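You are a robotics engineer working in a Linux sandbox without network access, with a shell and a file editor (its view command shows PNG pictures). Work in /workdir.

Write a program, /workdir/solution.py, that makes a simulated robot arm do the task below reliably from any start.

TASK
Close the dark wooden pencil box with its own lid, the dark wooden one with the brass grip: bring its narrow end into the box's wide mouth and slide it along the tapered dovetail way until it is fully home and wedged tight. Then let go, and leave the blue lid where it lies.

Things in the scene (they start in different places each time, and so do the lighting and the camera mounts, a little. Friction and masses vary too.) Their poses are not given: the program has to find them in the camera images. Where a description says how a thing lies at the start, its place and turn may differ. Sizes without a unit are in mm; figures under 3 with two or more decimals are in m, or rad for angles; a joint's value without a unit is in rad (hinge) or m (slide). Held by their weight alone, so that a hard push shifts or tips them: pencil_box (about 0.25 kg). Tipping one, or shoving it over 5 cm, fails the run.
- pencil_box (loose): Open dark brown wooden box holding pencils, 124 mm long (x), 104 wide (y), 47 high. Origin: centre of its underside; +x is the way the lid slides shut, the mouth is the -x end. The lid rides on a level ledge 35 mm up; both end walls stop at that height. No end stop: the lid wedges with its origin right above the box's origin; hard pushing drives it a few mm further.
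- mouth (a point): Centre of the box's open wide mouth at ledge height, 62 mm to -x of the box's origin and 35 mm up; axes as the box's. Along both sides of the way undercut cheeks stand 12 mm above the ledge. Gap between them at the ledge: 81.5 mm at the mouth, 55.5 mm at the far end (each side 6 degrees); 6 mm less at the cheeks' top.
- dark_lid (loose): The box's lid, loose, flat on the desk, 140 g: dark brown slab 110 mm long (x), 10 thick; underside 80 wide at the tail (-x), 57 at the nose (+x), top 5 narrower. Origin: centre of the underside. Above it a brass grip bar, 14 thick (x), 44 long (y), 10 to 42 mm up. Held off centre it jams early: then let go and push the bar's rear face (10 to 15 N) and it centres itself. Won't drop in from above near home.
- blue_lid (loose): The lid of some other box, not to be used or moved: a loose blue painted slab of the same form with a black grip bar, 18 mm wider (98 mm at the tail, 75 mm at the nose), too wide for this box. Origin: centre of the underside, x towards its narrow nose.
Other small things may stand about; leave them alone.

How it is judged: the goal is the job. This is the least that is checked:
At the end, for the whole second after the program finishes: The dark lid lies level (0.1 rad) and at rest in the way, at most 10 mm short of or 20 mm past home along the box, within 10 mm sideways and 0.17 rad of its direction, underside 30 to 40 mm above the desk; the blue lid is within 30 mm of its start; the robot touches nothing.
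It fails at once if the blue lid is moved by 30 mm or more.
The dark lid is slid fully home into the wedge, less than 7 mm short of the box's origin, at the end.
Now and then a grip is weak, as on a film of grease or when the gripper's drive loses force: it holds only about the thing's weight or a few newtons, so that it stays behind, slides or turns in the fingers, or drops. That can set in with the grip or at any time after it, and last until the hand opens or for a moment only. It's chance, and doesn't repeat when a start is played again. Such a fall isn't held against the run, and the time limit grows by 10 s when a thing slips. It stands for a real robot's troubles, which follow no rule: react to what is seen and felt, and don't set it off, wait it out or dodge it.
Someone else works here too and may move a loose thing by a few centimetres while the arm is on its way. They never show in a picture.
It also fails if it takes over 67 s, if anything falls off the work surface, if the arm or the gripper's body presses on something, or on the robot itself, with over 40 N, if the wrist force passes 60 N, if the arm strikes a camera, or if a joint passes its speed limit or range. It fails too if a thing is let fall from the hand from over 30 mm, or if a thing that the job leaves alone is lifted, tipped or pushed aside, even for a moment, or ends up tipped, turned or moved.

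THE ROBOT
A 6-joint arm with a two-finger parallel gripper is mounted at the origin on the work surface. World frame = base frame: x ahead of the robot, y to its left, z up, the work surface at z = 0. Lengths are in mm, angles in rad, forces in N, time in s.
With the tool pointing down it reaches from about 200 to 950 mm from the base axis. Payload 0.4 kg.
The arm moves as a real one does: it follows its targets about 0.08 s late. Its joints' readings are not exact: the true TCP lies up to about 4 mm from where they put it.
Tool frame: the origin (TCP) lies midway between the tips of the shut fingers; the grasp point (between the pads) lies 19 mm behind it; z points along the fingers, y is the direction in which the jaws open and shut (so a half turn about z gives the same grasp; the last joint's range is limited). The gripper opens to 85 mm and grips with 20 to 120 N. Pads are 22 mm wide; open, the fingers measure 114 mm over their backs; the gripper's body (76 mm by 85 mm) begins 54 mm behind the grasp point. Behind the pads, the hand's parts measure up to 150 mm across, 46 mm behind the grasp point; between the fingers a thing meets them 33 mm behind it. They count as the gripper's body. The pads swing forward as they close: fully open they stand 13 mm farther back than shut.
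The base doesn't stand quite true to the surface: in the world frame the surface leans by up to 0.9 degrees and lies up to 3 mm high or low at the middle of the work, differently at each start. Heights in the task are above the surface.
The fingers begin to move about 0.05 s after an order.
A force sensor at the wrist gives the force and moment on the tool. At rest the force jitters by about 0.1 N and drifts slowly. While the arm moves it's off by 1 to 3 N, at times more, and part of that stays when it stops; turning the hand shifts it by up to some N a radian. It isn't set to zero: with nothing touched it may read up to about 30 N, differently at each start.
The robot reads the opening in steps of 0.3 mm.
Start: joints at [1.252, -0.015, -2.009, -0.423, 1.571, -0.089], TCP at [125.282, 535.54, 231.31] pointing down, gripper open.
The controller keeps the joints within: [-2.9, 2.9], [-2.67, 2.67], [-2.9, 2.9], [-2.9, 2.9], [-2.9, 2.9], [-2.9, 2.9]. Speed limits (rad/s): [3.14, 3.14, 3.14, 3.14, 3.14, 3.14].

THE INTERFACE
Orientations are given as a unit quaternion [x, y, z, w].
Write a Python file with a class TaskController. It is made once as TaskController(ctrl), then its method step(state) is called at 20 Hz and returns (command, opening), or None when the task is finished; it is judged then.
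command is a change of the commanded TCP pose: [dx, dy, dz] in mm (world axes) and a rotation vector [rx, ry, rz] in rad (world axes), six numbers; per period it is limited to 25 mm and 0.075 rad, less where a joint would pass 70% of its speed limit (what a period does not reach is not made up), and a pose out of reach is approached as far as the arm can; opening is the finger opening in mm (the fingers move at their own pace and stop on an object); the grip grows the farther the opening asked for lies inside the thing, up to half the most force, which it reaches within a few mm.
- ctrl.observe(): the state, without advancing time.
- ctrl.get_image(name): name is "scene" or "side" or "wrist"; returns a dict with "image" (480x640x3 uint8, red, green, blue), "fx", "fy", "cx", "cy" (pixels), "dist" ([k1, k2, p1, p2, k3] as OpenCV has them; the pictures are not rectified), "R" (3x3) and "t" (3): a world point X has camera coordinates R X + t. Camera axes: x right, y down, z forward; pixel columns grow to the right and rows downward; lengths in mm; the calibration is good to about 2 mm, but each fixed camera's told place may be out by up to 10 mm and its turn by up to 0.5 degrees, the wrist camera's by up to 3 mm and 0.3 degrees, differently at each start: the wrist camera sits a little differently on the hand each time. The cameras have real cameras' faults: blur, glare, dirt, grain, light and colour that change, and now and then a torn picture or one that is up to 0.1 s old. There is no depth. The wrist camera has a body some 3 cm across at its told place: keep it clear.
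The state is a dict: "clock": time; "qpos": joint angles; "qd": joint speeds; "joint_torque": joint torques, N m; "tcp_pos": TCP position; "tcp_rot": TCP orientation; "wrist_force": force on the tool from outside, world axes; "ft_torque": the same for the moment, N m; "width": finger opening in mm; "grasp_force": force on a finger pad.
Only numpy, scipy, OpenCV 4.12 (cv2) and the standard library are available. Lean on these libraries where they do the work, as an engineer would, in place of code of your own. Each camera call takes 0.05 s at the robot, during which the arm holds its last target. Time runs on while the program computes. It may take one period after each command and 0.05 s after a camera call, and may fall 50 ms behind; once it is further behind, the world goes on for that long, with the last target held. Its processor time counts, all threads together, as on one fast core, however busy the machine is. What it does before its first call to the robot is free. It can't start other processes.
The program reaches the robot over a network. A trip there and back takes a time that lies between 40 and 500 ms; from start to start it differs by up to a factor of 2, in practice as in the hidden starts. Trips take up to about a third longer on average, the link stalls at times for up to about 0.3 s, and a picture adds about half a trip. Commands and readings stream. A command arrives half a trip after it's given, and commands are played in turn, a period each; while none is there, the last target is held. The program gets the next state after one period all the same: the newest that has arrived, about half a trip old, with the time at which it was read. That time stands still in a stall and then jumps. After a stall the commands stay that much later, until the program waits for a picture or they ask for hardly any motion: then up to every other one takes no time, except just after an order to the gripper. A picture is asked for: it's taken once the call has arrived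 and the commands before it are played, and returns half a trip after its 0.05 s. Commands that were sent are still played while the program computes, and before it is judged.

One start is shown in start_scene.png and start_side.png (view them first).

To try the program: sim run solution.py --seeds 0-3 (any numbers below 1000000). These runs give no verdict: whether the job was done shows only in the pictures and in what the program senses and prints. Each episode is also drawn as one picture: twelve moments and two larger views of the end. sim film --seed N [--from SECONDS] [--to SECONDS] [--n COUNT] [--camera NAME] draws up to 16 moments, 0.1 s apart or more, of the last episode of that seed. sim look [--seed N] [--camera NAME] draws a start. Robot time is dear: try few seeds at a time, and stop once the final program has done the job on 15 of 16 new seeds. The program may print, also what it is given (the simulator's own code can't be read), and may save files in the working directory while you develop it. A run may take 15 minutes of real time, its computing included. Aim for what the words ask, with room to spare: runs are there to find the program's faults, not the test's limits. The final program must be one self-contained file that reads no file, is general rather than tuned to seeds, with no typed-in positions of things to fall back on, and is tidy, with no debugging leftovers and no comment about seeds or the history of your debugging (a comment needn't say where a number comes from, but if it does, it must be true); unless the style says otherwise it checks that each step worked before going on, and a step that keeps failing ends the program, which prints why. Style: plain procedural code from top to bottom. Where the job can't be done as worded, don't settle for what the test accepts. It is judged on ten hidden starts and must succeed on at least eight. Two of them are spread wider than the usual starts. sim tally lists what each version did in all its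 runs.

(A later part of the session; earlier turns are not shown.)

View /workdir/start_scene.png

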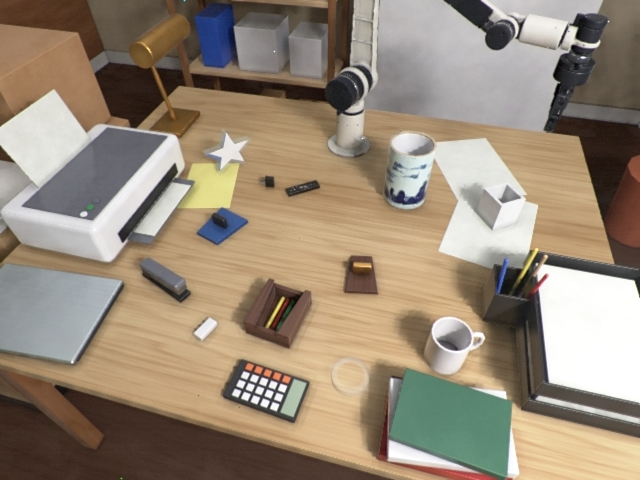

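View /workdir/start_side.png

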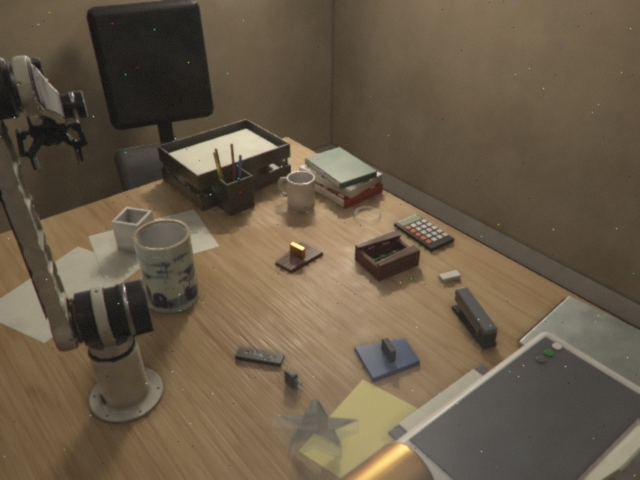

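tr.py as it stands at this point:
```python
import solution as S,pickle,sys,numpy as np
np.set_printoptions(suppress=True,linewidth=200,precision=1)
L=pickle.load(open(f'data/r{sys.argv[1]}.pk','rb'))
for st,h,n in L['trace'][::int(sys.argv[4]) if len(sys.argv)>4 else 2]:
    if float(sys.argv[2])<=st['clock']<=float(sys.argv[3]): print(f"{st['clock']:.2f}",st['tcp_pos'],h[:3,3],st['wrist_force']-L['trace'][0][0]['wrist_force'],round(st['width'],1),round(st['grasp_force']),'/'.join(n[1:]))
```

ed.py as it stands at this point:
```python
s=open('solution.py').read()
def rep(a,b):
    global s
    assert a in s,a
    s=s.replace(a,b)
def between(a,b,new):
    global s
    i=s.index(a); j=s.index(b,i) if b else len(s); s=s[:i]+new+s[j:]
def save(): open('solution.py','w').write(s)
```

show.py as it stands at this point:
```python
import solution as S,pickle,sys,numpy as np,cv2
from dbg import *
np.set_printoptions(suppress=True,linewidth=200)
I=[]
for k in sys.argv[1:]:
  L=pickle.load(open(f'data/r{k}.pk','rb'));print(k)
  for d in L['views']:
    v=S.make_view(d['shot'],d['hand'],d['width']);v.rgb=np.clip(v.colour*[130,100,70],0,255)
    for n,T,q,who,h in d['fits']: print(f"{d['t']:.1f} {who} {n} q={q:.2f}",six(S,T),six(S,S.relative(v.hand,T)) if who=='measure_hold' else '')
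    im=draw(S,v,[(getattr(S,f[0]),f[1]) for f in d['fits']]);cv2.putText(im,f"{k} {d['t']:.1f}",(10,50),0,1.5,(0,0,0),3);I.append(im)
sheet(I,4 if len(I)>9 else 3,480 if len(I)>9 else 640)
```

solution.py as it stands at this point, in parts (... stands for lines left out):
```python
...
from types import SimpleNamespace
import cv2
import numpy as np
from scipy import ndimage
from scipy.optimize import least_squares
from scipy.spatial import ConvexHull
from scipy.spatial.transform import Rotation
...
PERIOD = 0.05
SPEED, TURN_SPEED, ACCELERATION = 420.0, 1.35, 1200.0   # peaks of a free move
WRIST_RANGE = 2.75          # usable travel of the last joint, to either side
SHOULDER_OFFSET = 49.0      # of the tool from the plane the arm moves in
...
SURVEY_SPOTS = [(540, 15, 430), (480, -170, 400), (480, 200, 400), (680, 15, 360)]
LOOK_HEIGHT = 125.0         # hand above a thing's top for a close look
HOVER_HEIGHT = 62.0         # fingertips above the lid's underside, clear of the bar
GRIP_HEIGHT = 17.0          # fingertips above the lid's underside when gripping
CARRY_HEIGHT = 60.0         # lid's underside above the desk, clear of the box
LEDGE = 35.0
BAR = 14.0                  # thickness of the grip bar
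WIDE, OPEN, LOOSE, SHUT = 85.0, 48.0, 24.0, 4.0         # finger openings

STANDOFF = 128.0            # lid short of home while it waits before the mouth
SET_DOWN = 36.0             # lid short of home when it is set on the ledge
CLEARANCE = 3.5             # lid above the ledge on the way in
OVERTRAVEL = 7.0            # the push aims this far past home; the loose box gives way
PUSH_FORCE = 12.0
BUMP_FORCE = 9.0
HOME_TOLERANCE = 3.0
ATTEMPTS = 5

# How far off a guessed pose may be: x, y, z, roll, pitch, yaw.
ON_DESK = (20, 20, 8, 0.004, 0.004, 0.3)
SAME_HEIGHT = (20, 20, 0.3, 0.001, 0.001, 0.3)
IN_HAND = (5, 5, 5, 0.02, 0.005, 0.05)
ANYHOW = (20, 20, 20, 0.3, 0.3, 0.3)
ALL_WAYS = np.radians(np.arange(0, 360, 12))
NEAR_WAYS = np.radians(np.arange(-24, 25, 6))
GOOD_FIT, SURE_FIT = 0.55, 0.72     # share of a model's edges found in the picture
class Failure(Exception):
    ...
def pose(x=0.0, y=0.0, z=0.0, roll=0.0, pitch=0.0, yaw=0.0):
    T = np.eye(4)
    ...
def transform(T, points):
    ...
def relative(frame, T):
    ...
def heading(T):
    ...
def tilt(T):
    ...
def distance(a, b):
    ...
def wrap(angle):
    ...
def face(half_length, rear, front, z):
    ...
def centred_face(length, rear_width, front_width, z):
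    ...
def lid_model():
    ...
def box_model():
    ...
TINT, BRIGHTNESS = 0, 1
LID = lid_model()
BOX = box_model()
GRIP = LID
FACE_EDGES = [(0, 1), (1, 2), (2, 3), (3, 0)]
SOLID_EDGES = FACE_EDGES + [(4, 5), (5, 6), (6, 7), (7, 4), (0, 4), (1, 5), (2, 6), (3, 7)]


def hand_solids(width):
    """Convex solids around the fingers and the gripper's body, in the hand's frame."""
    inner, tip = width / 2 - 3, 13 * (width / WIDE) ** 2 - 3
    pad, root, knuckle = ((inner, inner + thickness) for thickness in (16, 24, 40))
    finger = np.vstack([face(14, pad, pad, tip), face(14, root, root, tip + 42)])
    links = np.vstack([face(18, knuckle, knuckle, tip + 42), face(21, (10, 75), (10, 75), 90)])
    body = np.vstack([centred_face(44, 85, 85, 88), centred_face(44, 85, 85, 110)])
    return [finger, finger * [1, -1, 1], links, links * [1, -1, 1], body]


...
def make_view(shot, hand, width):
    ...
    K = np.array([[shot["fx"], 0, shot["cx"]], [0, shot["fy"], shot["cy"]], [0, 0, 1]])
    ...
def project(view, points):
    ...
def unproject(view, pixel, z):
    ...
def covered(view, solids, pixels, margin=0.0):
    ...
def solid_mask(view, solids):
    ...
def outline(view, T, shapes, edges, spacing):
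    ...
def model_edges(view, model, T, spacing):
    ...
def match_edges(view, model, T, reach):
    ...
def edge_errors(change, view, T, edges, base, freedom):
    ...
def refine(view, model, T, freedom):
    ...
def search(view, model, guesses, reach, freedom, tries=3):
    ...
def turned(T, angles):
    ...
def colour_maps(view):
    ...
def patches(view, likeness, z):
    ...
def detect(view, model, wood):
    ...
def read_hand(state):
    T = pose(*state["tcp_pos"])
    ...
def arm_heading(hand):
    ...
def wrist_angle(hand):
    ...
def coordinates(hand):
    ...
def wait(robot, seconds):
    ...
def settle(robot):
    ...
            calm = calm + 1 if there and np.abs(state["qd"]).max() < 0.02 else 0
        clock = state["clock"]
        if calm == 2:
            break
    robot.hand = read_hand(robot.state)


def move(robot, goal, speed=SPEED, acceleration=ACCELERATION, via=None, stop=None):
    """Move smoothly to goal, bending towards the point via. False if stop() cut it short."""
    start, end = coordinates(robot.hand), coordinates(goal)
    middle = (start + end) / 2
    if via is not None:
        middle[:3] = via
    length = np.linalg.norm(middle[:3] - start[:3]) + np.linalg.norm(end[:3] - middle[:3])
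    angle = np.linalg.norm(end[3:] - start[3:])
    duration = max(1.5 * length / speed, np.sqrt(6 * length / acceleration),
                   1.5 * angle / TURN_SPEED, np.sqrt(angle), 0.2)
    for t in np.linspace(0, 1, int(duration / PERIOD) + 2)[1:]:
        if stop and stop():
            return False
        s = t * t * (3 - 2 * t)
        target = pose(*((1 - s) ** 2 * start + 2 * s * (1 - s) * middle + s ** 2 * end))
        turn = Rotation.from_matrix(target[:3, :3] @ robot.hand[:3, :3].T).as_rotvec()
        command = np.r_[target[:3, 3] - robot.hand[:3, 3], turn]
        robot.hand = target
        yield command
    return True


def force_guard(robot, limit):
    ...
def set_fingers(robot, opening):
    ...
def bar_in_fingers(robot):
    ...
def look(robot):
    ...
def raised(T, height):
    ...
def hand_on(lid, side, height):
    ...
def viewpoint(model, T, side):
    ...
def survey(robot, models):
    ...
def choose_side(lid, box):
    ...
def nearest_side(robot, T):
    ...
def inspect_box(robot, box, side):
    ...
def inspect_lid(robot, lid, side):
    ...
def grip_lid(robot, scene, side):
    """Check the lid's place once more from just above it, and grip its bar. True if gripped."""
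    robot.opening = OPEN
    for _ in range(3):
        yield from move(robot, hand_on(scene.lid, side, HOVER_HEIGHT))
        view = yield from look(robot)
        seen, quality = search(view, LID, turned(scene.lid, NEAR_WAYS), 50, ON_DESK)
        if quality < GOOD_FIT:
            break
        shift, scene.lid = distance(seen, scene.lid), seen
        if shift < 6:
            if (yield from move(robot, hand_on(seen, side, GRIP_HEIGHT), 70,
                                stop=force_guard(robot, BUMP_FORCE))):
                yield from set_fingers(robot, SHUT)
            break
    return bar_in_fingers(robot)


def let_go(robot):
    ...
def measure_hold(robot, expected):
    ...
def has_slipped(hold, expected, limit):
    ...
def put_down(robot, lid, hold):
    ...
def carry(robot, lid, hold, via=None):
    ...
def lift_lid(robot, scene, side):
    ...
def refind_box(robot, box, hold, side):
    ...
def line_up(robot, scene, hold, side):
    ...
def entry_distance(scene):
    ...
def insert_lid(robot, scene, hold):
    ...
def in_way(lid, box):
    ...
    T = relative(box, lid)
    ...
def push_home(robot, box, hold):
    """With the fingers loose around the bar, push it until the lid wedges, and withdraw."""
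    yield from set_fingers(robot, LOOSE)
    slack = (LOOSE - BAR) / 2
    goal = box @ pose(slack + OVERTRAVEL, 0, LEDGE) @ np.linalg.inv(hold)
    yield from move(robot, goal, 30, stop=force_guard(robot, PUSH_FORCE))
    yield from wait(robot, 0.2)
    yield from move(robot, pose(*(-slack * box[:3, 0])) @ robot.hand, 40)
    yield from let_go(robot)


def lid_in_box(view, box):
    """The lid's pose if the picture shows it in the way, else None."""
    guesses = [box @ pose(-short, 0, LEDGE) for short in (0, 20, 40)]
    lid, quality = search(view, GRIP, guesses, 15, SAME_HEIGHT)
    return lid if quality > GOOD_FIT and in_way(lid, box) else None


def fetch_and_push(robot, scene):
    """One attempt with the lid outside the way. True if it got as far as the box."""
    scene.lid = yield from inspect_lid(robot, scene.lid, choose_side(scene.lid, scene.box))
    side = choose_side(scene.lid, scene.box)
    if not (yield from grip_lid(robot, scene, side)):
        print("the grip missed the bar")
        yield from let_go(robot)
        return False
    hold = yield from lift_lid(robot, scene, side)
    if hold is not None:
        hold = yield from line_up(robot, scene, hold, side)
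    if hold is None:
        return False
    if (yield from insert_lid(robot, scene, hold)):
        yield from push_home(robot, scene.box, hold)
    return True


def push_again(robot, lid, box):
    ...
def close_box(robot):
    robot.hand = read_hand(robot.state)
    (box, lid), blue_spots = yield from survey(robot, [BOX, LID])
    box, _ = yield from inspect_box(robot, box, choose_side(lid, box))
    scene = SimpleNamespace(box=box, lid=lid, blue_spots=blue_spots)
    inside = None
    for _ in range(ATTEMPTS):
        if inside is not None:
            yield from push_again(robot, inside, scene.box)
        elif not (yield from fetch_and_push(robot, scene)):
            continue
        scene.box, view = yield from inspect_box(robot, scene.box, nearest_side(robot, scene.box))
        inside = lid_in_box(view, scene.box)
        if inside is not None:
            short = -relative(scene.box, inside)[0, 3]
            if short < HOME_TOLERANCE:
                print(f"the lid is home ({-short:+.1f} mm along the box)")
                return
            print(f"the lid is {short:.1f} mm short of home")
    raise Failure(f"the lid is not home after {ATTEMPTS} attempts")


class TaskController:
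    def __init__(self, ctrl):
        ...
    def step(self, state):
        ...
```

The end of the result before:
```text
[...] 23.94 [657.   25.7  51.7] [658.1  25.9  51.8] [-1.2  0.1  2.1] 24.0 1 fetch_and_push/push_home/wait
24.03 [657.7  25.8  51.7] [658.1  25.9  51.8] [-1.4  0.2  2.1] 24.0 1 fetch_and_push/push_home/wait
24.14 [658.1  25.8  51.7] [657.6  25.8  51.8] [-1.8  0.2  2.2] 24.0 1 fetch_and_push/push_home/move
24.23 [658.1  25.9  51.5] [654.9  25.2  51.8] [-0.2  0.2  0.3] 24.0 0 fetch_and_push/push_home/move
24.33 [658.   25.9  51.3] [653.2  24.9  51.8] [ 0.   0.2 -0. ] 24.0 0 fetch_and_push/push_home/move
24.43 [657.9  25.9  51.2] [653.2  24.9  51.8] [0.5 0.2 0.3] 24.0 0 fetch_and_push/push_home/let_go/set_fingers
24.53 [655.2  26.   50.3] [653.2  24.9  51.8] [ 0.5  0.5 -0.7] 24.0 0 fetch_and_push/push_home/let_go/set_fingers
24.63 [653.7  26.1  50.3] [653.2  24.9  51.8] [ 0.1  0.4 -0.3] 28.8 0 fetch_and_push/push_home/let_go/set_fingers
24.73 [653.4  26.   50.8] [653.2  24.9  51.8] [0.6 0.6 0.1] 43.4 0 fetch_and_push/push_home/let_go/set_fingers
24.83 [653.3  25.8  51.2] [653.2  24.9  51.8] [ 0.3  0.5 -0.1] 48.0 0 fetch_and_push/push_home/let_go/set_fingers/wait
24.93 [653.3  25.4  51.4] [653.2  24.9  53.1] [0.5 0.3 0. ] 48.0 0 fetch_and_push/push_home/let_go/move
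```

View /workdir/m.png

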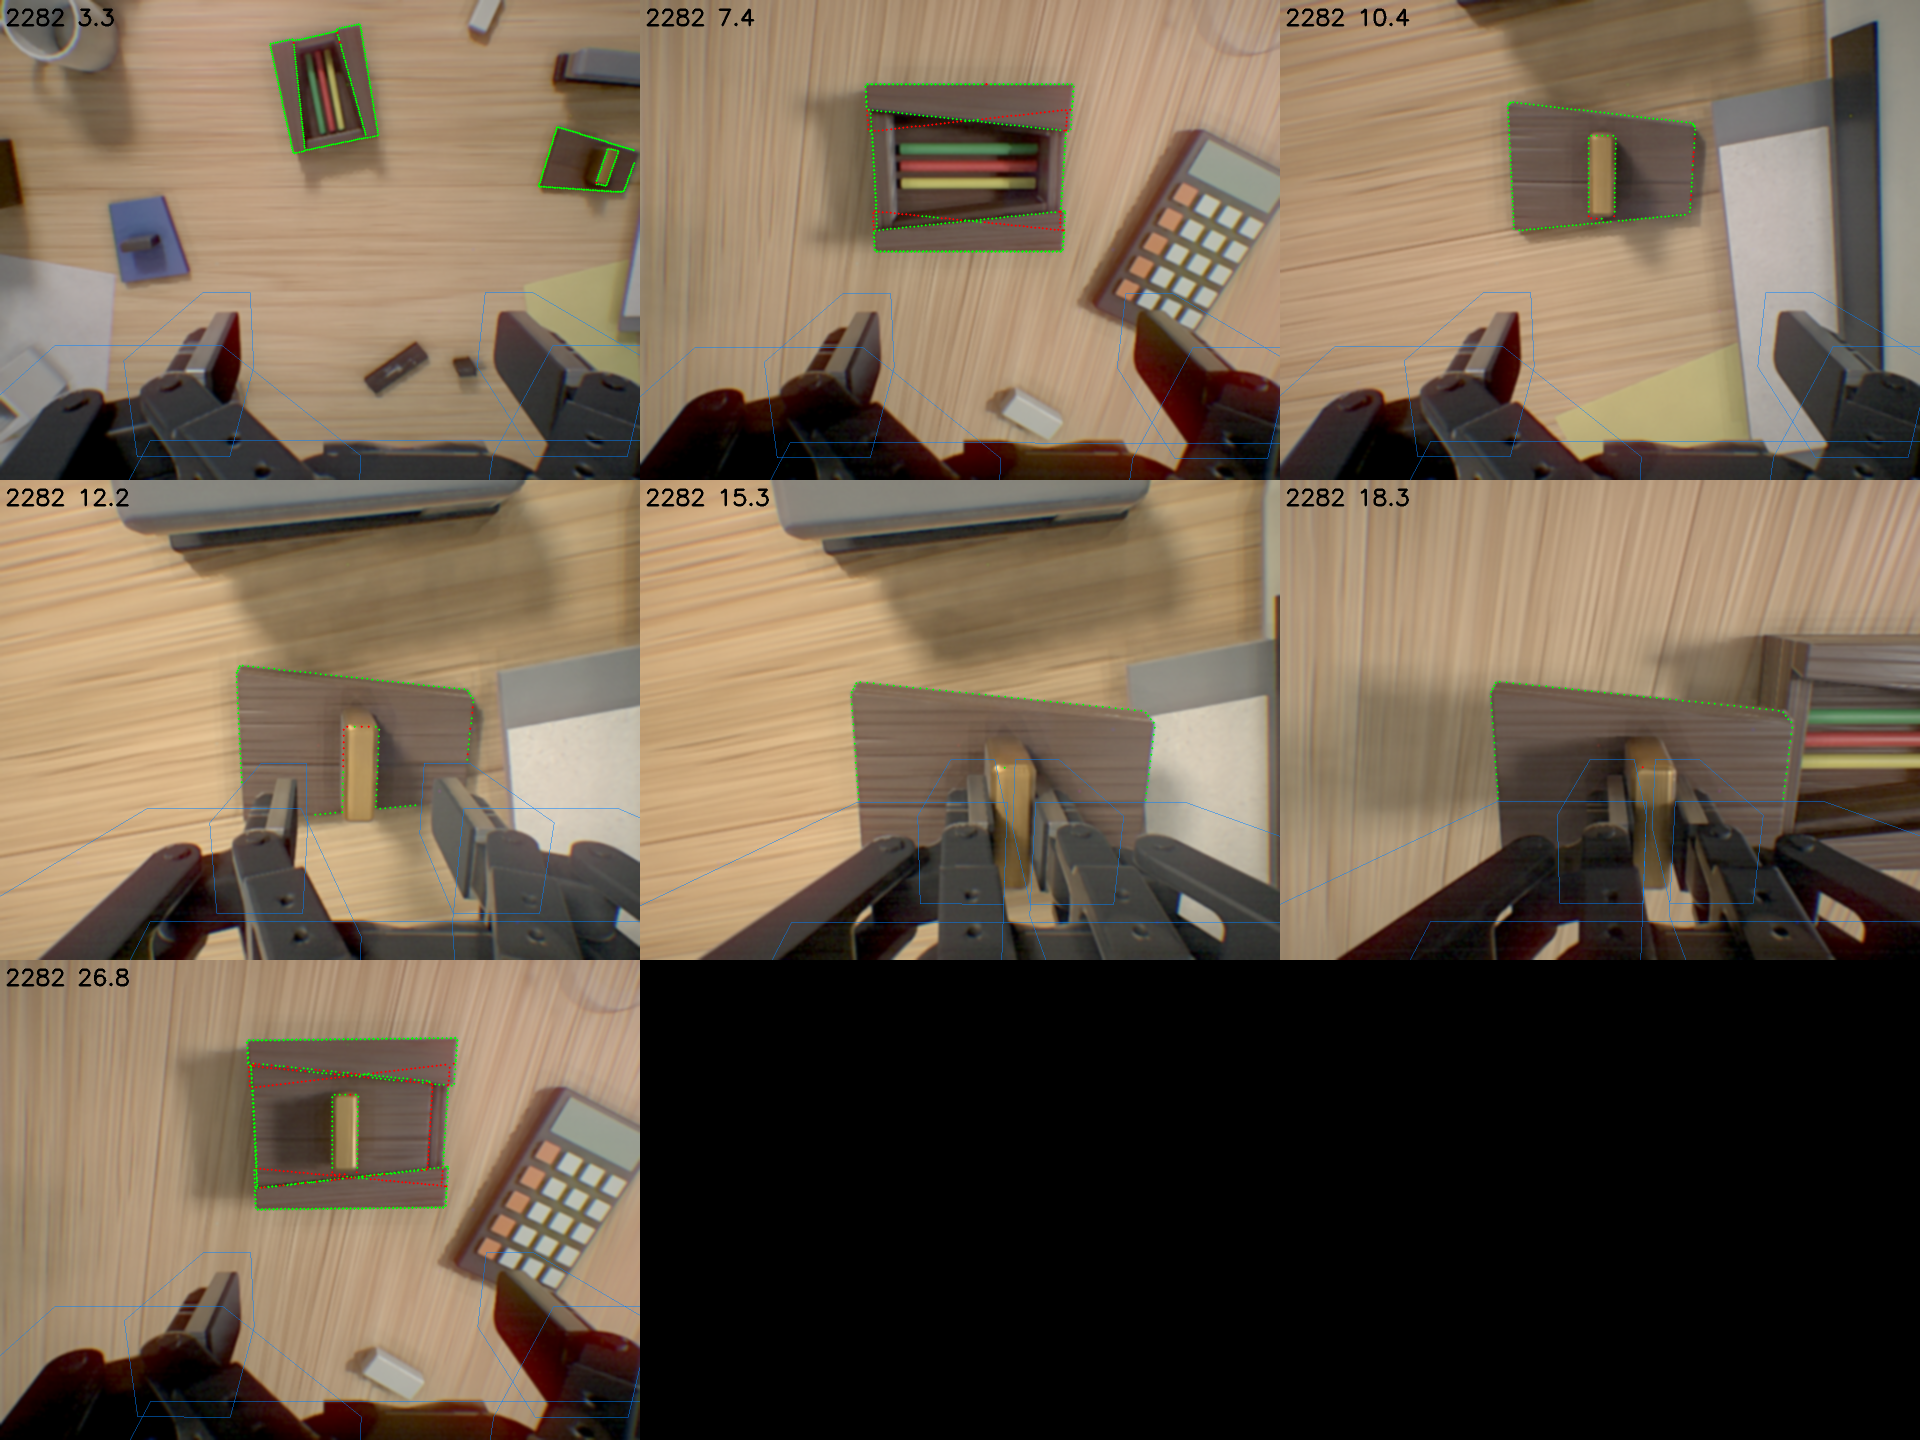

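```bash
cd /workdir; python3 tr.py 2282 13.4 18.4 8 | cut -c1-120; python3 - <<'E'
from ed import *
rep('''def hand_solids(width):''','''def setback(width):
    """How far the fingertips stand back at this opening, compared with shut."""
    return 13 * (max(width, 0) / WIDE) ** 2.8


def hand_solids(width):''')
rep('13 * (width / WIDE) ** 2 - 3','setback(width) - 3')
between('OVERTRAVEL =','BUMP_FORCE','''PINCH_REACH = 9.5           # lid short of home at most, for the fingers to span bar and box
PINCH_TILT = 0.1            # takes one finger below the cheek's top, the other stays above
WEDGE_FORCE = 12.0
''')
rep('slack + OVERTRAVEL, 0, LEDGE)','slack, 0, LEDGE + 1)')
rep('force_guard(robot, PUSH_FORCE)','force_guard(robot, WEDGE_FORCE)')
rep('def lid_in_box','''def wedge_lid(robot, box, short, hold):
    """Pinch the bar's rear face and a cheek's far end together. True if the force built up.

    A push would only shove the loose box; the pinch keeps the force between lid and box.
    """
    side = 1 if heading(hold) < 0 else -1
    cheek = -1 if box[1, 3] > 0 else 1
    rear, front = -short - BAR / 2 - 27 * PINCH_TILT, 62
    tips = box @ pose((rear + front) / 2, 22 * cheek, BOX.top - 1, pitch=PINCH_TILT)
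    tips = hand_on(tips, side, 0) @ pose(y=-hold[1, 3])
    yield from move(robot, raised(tips @ pose(z=-setback(WIDE)), 38))
    yield from settle(robot)
    bumped = force_guard(robot, 6)
    for height, speed in ((10, 60), (0, 20)):
        yield from move(robot, raised(tips @ pose(z=-setback(WIDE)), height), speed, stop=bumped)
    yield from settle(robot)
    tight = False
    if not bumped():
        jarred = force_guard(robot, 2 * BUMP_FORCE)
        while robot.opening > 66 and not (tight or jarred()):
            robot.opening -= 0.25
            yield command_to(robot, tips @ pose(z=-setback(robot.opening)))
            tight = robot.state["grasp_force"] > WEDGE_FORCE
        yield from wait(robot, 0.3)
        yield from set_fingers(robot, WIDE)
    yield from move(robot, raised(robot.hand, 40))
    return tight


def lid_in_box''')
rep('''        target = pose(*((1 - s) ** 2 * start + 2 * s * (1 - s) * middle + s ** 2 * end))
        turn = Rotation.from_matrix(target[:3, :3] @ robot.hand[:3, :3].T).as_rotvec()
        command = np.r_[target[:3, 3] - robot.hand[:3, 3], turn]
        robot.hand = target
        yield command
''','''        yield command_to(robot, pose(*((1 - s) ** 2 * start + 2 * s * (1 - s) * middle
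                                       + s ** 2 * end)))
''')
rep('def move(robot','''def command_to(robot, target):
    """The command for one period that takes the hand's target to this pose."""
    turn = Rotation.from_matrix(target[:3, :3] @ robot.hand[:3, :3].T).as_rotvec()
    shift = target[:3, 3] - robot.hand[:3, 3]
    robot.hand = target
    return np.r_[shift, turn]


def move(robot''')
rep('''    if (yield from insert_lid(robot, scene, hold)):''','''    scene.hold = hold
    if (yield from insert_lid(robot, scene, hold)):''')
rep('''        if inside is not None:
            yield from push_again''','''        if inside is not None and short < PINCH_REACH:
            yield from wedge_lid(robot, scene.box, short, scene.hold)
        elif inside is not None:
            yield from push_again''')
save()
E
(cat solution.py hook.py; echo ATTEMPTS=2; echo HOME_TOLERANCE=-9) > dev.py; sim run dev.py --seeds 1; python3 show.py 2282|tail -7; python3 tr.py 2282 22.5 24;python3 tr.py 2282 29 36
```

View /workdir/m.png

```text
13.58 [ 555.1 -325.1   16.7] [ 555.3 -325.3   16.8] [-0.7  0.3  0.2] 33.4 0 fetch_and_push/grip_lid/set_fingers
13.97 [ 555.4 -325.3   16.9] [ 555.3 -325.3   21.7] [-0.3 -0.  -0. ] 13.0 55 fetch_and_push/lift_lid/move
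14.38 [ 553.5 -323.5   28.4] [ 555.2 -325.3   59.6] [-1.2  0.1 -1.2] 13.6 25 fetch_and_push/lift_lid/move
14.78 [ 555.2 -324.2   69.2] [ 555.2 -325.3   76.8] [ 0.1  0.2 -2. ] 13.6 25 fetch_and_push/lift_lid/measure_hold/look/s
15.50 [ 555.1 -324.7   76.5] [ 554.4 -317.    76.5] [-0.6  0.1 -1.9] 13.6 25 fetch_and_push/line_up/carry/move
15.90 [ 553.8 -307.4   78. ] [ 548.8 -265.9   76.5] [-0.5 -0.4 -3.3] 13.6 25 fetch_and_push/line_up/carry/move
16.30 [ 547.2 -244.7   78.1] [ 539.9 -185.9   76.3] [-0.3  1.6 -1.3] 13.6 25 fetch_and_push/line_up/carry/move
16.70 [ 538.3 -160.1   78. ] [ 530.5 -100.    76.1] [ 0.5  0.5 -2. ] 13.6 25 fetch_and_push/line_up/carry/move
17.11 [529.6 -73.5  77.8] [523.1 -31.4  75.8] [ 0.1  0.8 -2. ] 13.6 25 fetch_and_push/line_up/carry/move
17.50 [523.5 -15.7  77.6] [520.1  -3.4  75.7] [ 0.6  0.9 -2.3] 13.6 25 fetch_and_push/line_up/carry/move
17.90 [520.5  -3.4  76.4] [520.1  -3.4  75.7] [ 0.6  0.7 -1.5] 13.6 25 fetch_and_push/line_up/measure_hold/look/settle
seed 1: ran (36.73 s, 2.58 s of it while the program computed)
  peaks (forces smoothed over 0.04 s; joint_speed as a share of its limit): {'wrist_N': 2.42, 'joint_speed': 0.43}
  printed:
    the lid is 5.5 mm short of home
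    giving up: the lid is not home after 2 attempts
    log 2282
seed 1 drawn, picture: /workdir/pics/film_9_1.png
1 run
18.1 measure_hold LID q=0.97 [519.4  -3.6  58.6  -0.    0.   11.5] [ -0.    0.7 -17.4  -0.1  -0.  -90. ]
26.2 <genexpr> BOX q=0.90 [650.4  24.6  -0.3   0.    0.1  12. ] 
26.2 <genexpr> BOX q=0.62 [ 650.7   24.6   -1.1   -0.    -0.  -168. ] 
26.2 lid_in_box LID q=0.68 [645.3  22.7  34.7   0.    0.1  11.9] 
35.1 <genexpr> BOX q=0.85 [647.9  24.6  -0.6   0.    0.1  11.5] 
35.1 <genexpr> BOX q=0.62 [ 648.2   24.6   -1.    -0.    -0.1 -168.5] 
35.1 lid_in_box LID q=0.46 [643.3  23.   34.5   0.    0.1  11.4] 
22.52 [628.6  18.9  52.2] [636.8  21.5  52.6] [-0.4 -0.2 -0.1] 24.0 0 fetch_and_push/push_home/move
22.62 [631.5  19.7  52.3] [639.5  22.1  52.7] [ 0.  0. -0.] 24.0 0 fetch_and_push/push_home/move
22.72 [634.4  20.6  52.4] [642.   22.6  52.7] [-0.2 -0.4 -0.2] 24.0 0 fetch_and_push/push_home/move
22.82 [637.2  21.3  52.4] [644.3  23.1  52.7] [-0.   0.  -0.2] 24.0 0 fetch_and_push/push_home/move
22.92 [639.9  22.   52.4] [646.4  23.5  52.7] [ 0.3  0.2 -0.3] 24.0 0 fetch_and_push/push_home/move
23.02 [642.4  22.4  52.4] [648.2  23.9  52.7] [-0.3 -0.2 -0.4] 24.0 0 fetch_and_push/push_home/move
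23.12 [644.6  22.7  52.4] [649.6  24.2  52.7] [-1.  -0.3 -1. ] 24.0 0 fetch_and_push/push_home/move
23.22 [646.6  23.4  52.3] [650.6  24.4  52.7] [-0.1 -0.2 -0.2] 24.0 1 fetch_and_push/push_home/move
23.32 [648.2  23.9  52.3] [651.1  24.5  52.7] [-1. -0. -0.] 24.0 1 fetch_and_push/push_home/move
23.42 [649.6  24.2  52.3] [651.2  24.5  52.7] [-0.8  0.2 -0.6] 24.0 1 fetch_and_push/push_home/wait
23.52 [650.5  24.5  52.3] [651.2  24.5  52.7] [-0.5  0.1 -0.9] 24.0 0 fetch_and_push/push_home/wait
23.62 [650.9  24.5  52.3] [650.7  24.4  52.7] [-0.6  0.2 -0.8] 24.0 0 fetch_and_push/push_home/move
23.72 [651.   24.5  52.3] [648.   23.8  52.7] [-0.7  0.3 -1. ] 24.0 0 fetch_and_push/push_home/move
23.82 [651.   24.6  52.3] [646.3  23.5  52.7] [-0.7  0.3 -1. ] 24.0 0 fetch_and_push/push_home/move
23.92 [650.9  24.6  52.3] [646.3  23.5  52.7] [ 0.   0.1 -0.5] 24.0 0 fetch_and_push/push_home/let_go/set_fingers
29.07 [677.1   6.2  35.8] [677.4   7.8  32.8] [0.7 0.3 0. ] 84.9 0 wedge_lid/move
29.18 [677.    6.2  34.1] [677.4   7.8  32.7] [0.1 0.5 0. ] 84.9 0 wedge_lid/settle
29.27 [677.1   6.2  32.9] [677.4   7.8  32.7] [ 0.2  0.2 -0.3] 84.9 0 wedge_lid/settle
29.37 [677.    6.2  32.3] [677.4   7.8  32.9] [0.1 0.5 0.1] 84.9 0 wedge_lid
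29.47 [677.1   6.2  32.2] [677.4   7.8  33.1] [0.2 0.3 0.1] 84.9 0 wedge_lid
29.57 [677.2   6.2  32.3] [677.4   7.8  33.3] [0.4 0.2 0.2] 84.9 0 wedge_lid
29.67 [677.2   6.5  32.2] [677.4   7.8  33.5] [0.6 0.3 0.2] 84.2 0 wedge_lid
29.77 [677.2   6.8  32.3] [677.5   7.8  33.7] [-0.   0.2  0.1] 83.9 0 wedge_lid
29.87 [677.2   7.2  32.3] [677.5   7.8  33.9] [0.4 0.3 0.4] 83.3 0 wedge_lid
29.97 [677.2   7.5  32.2] [677.5   7.8  34.1] [0.4 0.4 0.2] 82.6 0 wedge_lid
30.07 [677.1   7.8  32.2] [677.5   7.9  34.3] [0.3 0.3 0.3] 82.3 0 wedge_lid
30.17 [676.9   7.9  32.1] [677.5   7.9  34.5] [0.1 0.3 0.1] 81.6 0 wedge_lid
30.27 [676.7   8.   32. ] [677.6   7.9  34.7] [ 0.3  0.4 -0.1] 81.3 0 wedge_lid
30.37 [676.7   8.   32.5] [677.6   7.9  34.9] [0.6 0.5 0.1] 80.7 0 wedge_lid
30.48 [676.7   8.   33.1] [677.6   7.9  35.1] [0.7 0.6 0.1] 80.4 0 wedge_lid
30.57 [676.8   8.   33.5] [677.6   7.9  35.3] [ 0.7  0.5 -0. ] 79.7 0 wedge_lid
30.67 [676.9   8.1  33.9] [677.6   7.9  35.5] [ 0.4  0.8 -0.1] 79.4 0 wedge_lid
30.77 [677.2   8.   34.4] [677.7   7.9  35.7] [-0.1  0.7 -0.2] 78.7 0 wedge_lid
30.87 [677.5   8.   34.9] [677.7   7.9  35.8] [ 0.5  0.3 -0.1] 78.4 0 wedge_lid
30.97 [677.6   8.1  35.1] [677.7   7.9  36. ] [ 1.5  0.3 -1. ] 77.8 0 wedge_lid
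31.07 [677.6   8.1  35.3] [677.7   7.9  36.2] [ 1.3  0.3 -1. ] 77.1 1 wedge_lid
31.17 [677.6   8.   35.5] [677.7   7.9  36.4] [ 1.1  0.3 -1.2] 76.8 1 wedge_lid
31.27 [677.6   7.9  35.6] [677.7   7.9  36.5] [ 1.1  0.2 -1.1] 76.1 2 wedge_lid
31.38 [677.6   7.7  35.8] [677.8   7.9  36.7] [ 0.9  0.1 -1. ] 75.8 2 wedge_lid
31.47 [677.6   7.6  36. ] [677.8   7.9  36.9] [ 1.   0.1 -1.4] 75.2 3 wedge_lid
31.57 [677.7   7.6  36.2] [677.8   7.9  37. ] [ 0.9  0.1 -1.5] 74.8 4 wedge_lid
31.67 [677.7   7.6  36.4] [677.8   7.9  37.2] [ 0.9  0.1 -1.7] 74.2 5 wedge_lid
31.77 [677.7   7.7  36.5] [677.8   7.9  37.4] [ 1.   0.1 -1.6] 73.9 6 wedge_lid
31.87 [677.7   7.8  36.7] [677.8   7.9  37.5] [ 0.8  0.2 -1.4] 73.2 6 wedge_lid
31.97 [677.7   7.9  36.8] [677.9   7.9  37.7] [ 0.8  0.4 -1.7] 72.9 7 wedge_lid
32.07 [677.8   8.   37. ] [677.9   7.9  37.8] [ 1.   0.3 -1.7] 72.3 8 wedge_lid
32.17 [677.8   8.1  37.2] [677.9   7.9  38. ] [ 0.8  0.4 -1.6] 71.9 9 wedge_lid
32.27 [677.8   8.2  37.4] [677.9   7.9  38.1] [ 0.7  0.4 -1.6] 71.3 10 wedge_lid
32.38 [677.9   8.2  37.6] [677.9   7.9  38.3] [ 0.9  0.6 -1.8] 71.0 11 wedge_lid
32.47 [677.8   8.3  37.7] [677.9   7.9  38.4] [ 0.7  0.5 -1.7] 70.3 14 wedge_lid/wait
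32.57 [677.8   8.3  37.8] [677.9   7.9  38.4] [ 0.3  0.3 -1.7] 70.0 17 wedge_lid/wait
32.67 [677.8   8.3  38. ] [677.9   7.9  38.4] [-0.5  0.3 -1.4] 69.7 22 wedge_lid/wait
32.77 [677.8   8.3  38. ] [677.9   7.9  38.4] [-0.6  0.3 -1.4] 69.7 22 wedge_lid/set_fingers
32.88 [677.8   8.3  38. ] [677.9   7.9  38.4] [-0.5  0.3 -1.3] 69.7 22 wedge_lid/set_fingers
32.97 [677.8   8.3  38. ] [677.9   7.9  38.4] [-0.6  0.2 -1.3] 69.7 22 wedge_lid/set_fingers
33.07 [678.4   8.3  38.8] [677.9   7.9  38.4] [-0.1  0.1  0.3] 80.7 0 wedge_lid/set_fingers
33.17 [678.7   8.3  39.2] [677.9   7.9  38.4] [ 0.1  0.2 -0. ] 84.9 0 wedge_lid/set_fingers/wait
33.27 [678.7   8.3  39.2] [677.9   7.9  39.7] [ 0.2  0.2 -0.1] 84.9 0 wedge_lid/move
33.37 [678.8   8.3  39.2] [677.9   7.9  48.7] [ 0.   0.2 -0. ] 84.9 0 wedge_lid/move
33.47 [678.7   8.3  39.2] [677.9   7.9  61.7] [ 0.2  0.3 -0.3] 84.9 0 wedge_lid/move
33.57 [678.    8.3  41.7] [677.9   7.9  73.3] [-0.5  1.2 -1.3] 84.9 0 wedge_lid/move
33.67 [677.9   8.2  51. ] [677.9   7.9  78.4] [0.4 1.6 0.2] 84.9 0 wedge_lid/move
33.77 [678.6   8.1  65.6] [677.4   6.8  83.5] [ 1.2  0.6 -0.6] 84.9 0 inspect_box/move
33.87 [679.1   8.1  75.5] [676.1   3.9  96.9] [0.5 0.6 1. ] 84.9 0 inspect_box/move
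33.97 [678.6   8.1  79.9] [674.2  -0.1 115.1] [ 0.5 -0.1 -0.8] 84.9 0 inspect_box/move
34.07 [678.6   8.   87.5] [672.2  -4.4 135. ] [ 0.8 -0.7 -0.8] 84.9 0 inspect_box/move
34.17 [677.1   5.4 101.5] [670.4  -8.4 153.2] [ 0.2 -0.6 -1.6] 84.9 0 inspect_box/move
34.27 [675.4   0.7 120.2] [669.1 -11.3 166.6] [-1.2  0.3 -0.1] 84.9 0 inspect_box/move
34.37 [673.7  -4.  140.2] [668.6 -12.5 171.7] [-0.2 -1.   0.9] 84.9 0 inspect_box/move
34.47 [672.1  -8.6 158.1] [668.6 -12.5 171.7] [-0.1 -0.1  0.1] 84.9 0 inspect_box/look/settle
34.57 [670.6 -13.  169.7] [668.6 -12.5 171.7] [-0.  -0.5  1.7] 84.9 0 inspect_box/look/settle
34.67 [669.5 -13.8 172.7] [668.6 -12.5 171.7] [-0.   0.1  0.5] 84.9 0 inspect_box/look/settle
34.77 [668.6 -13.5 171.8] [668.6 -12.5 171.7] [ 0.  -0.2 -0.3] 84.9 0 inspect_box/look/settle
```

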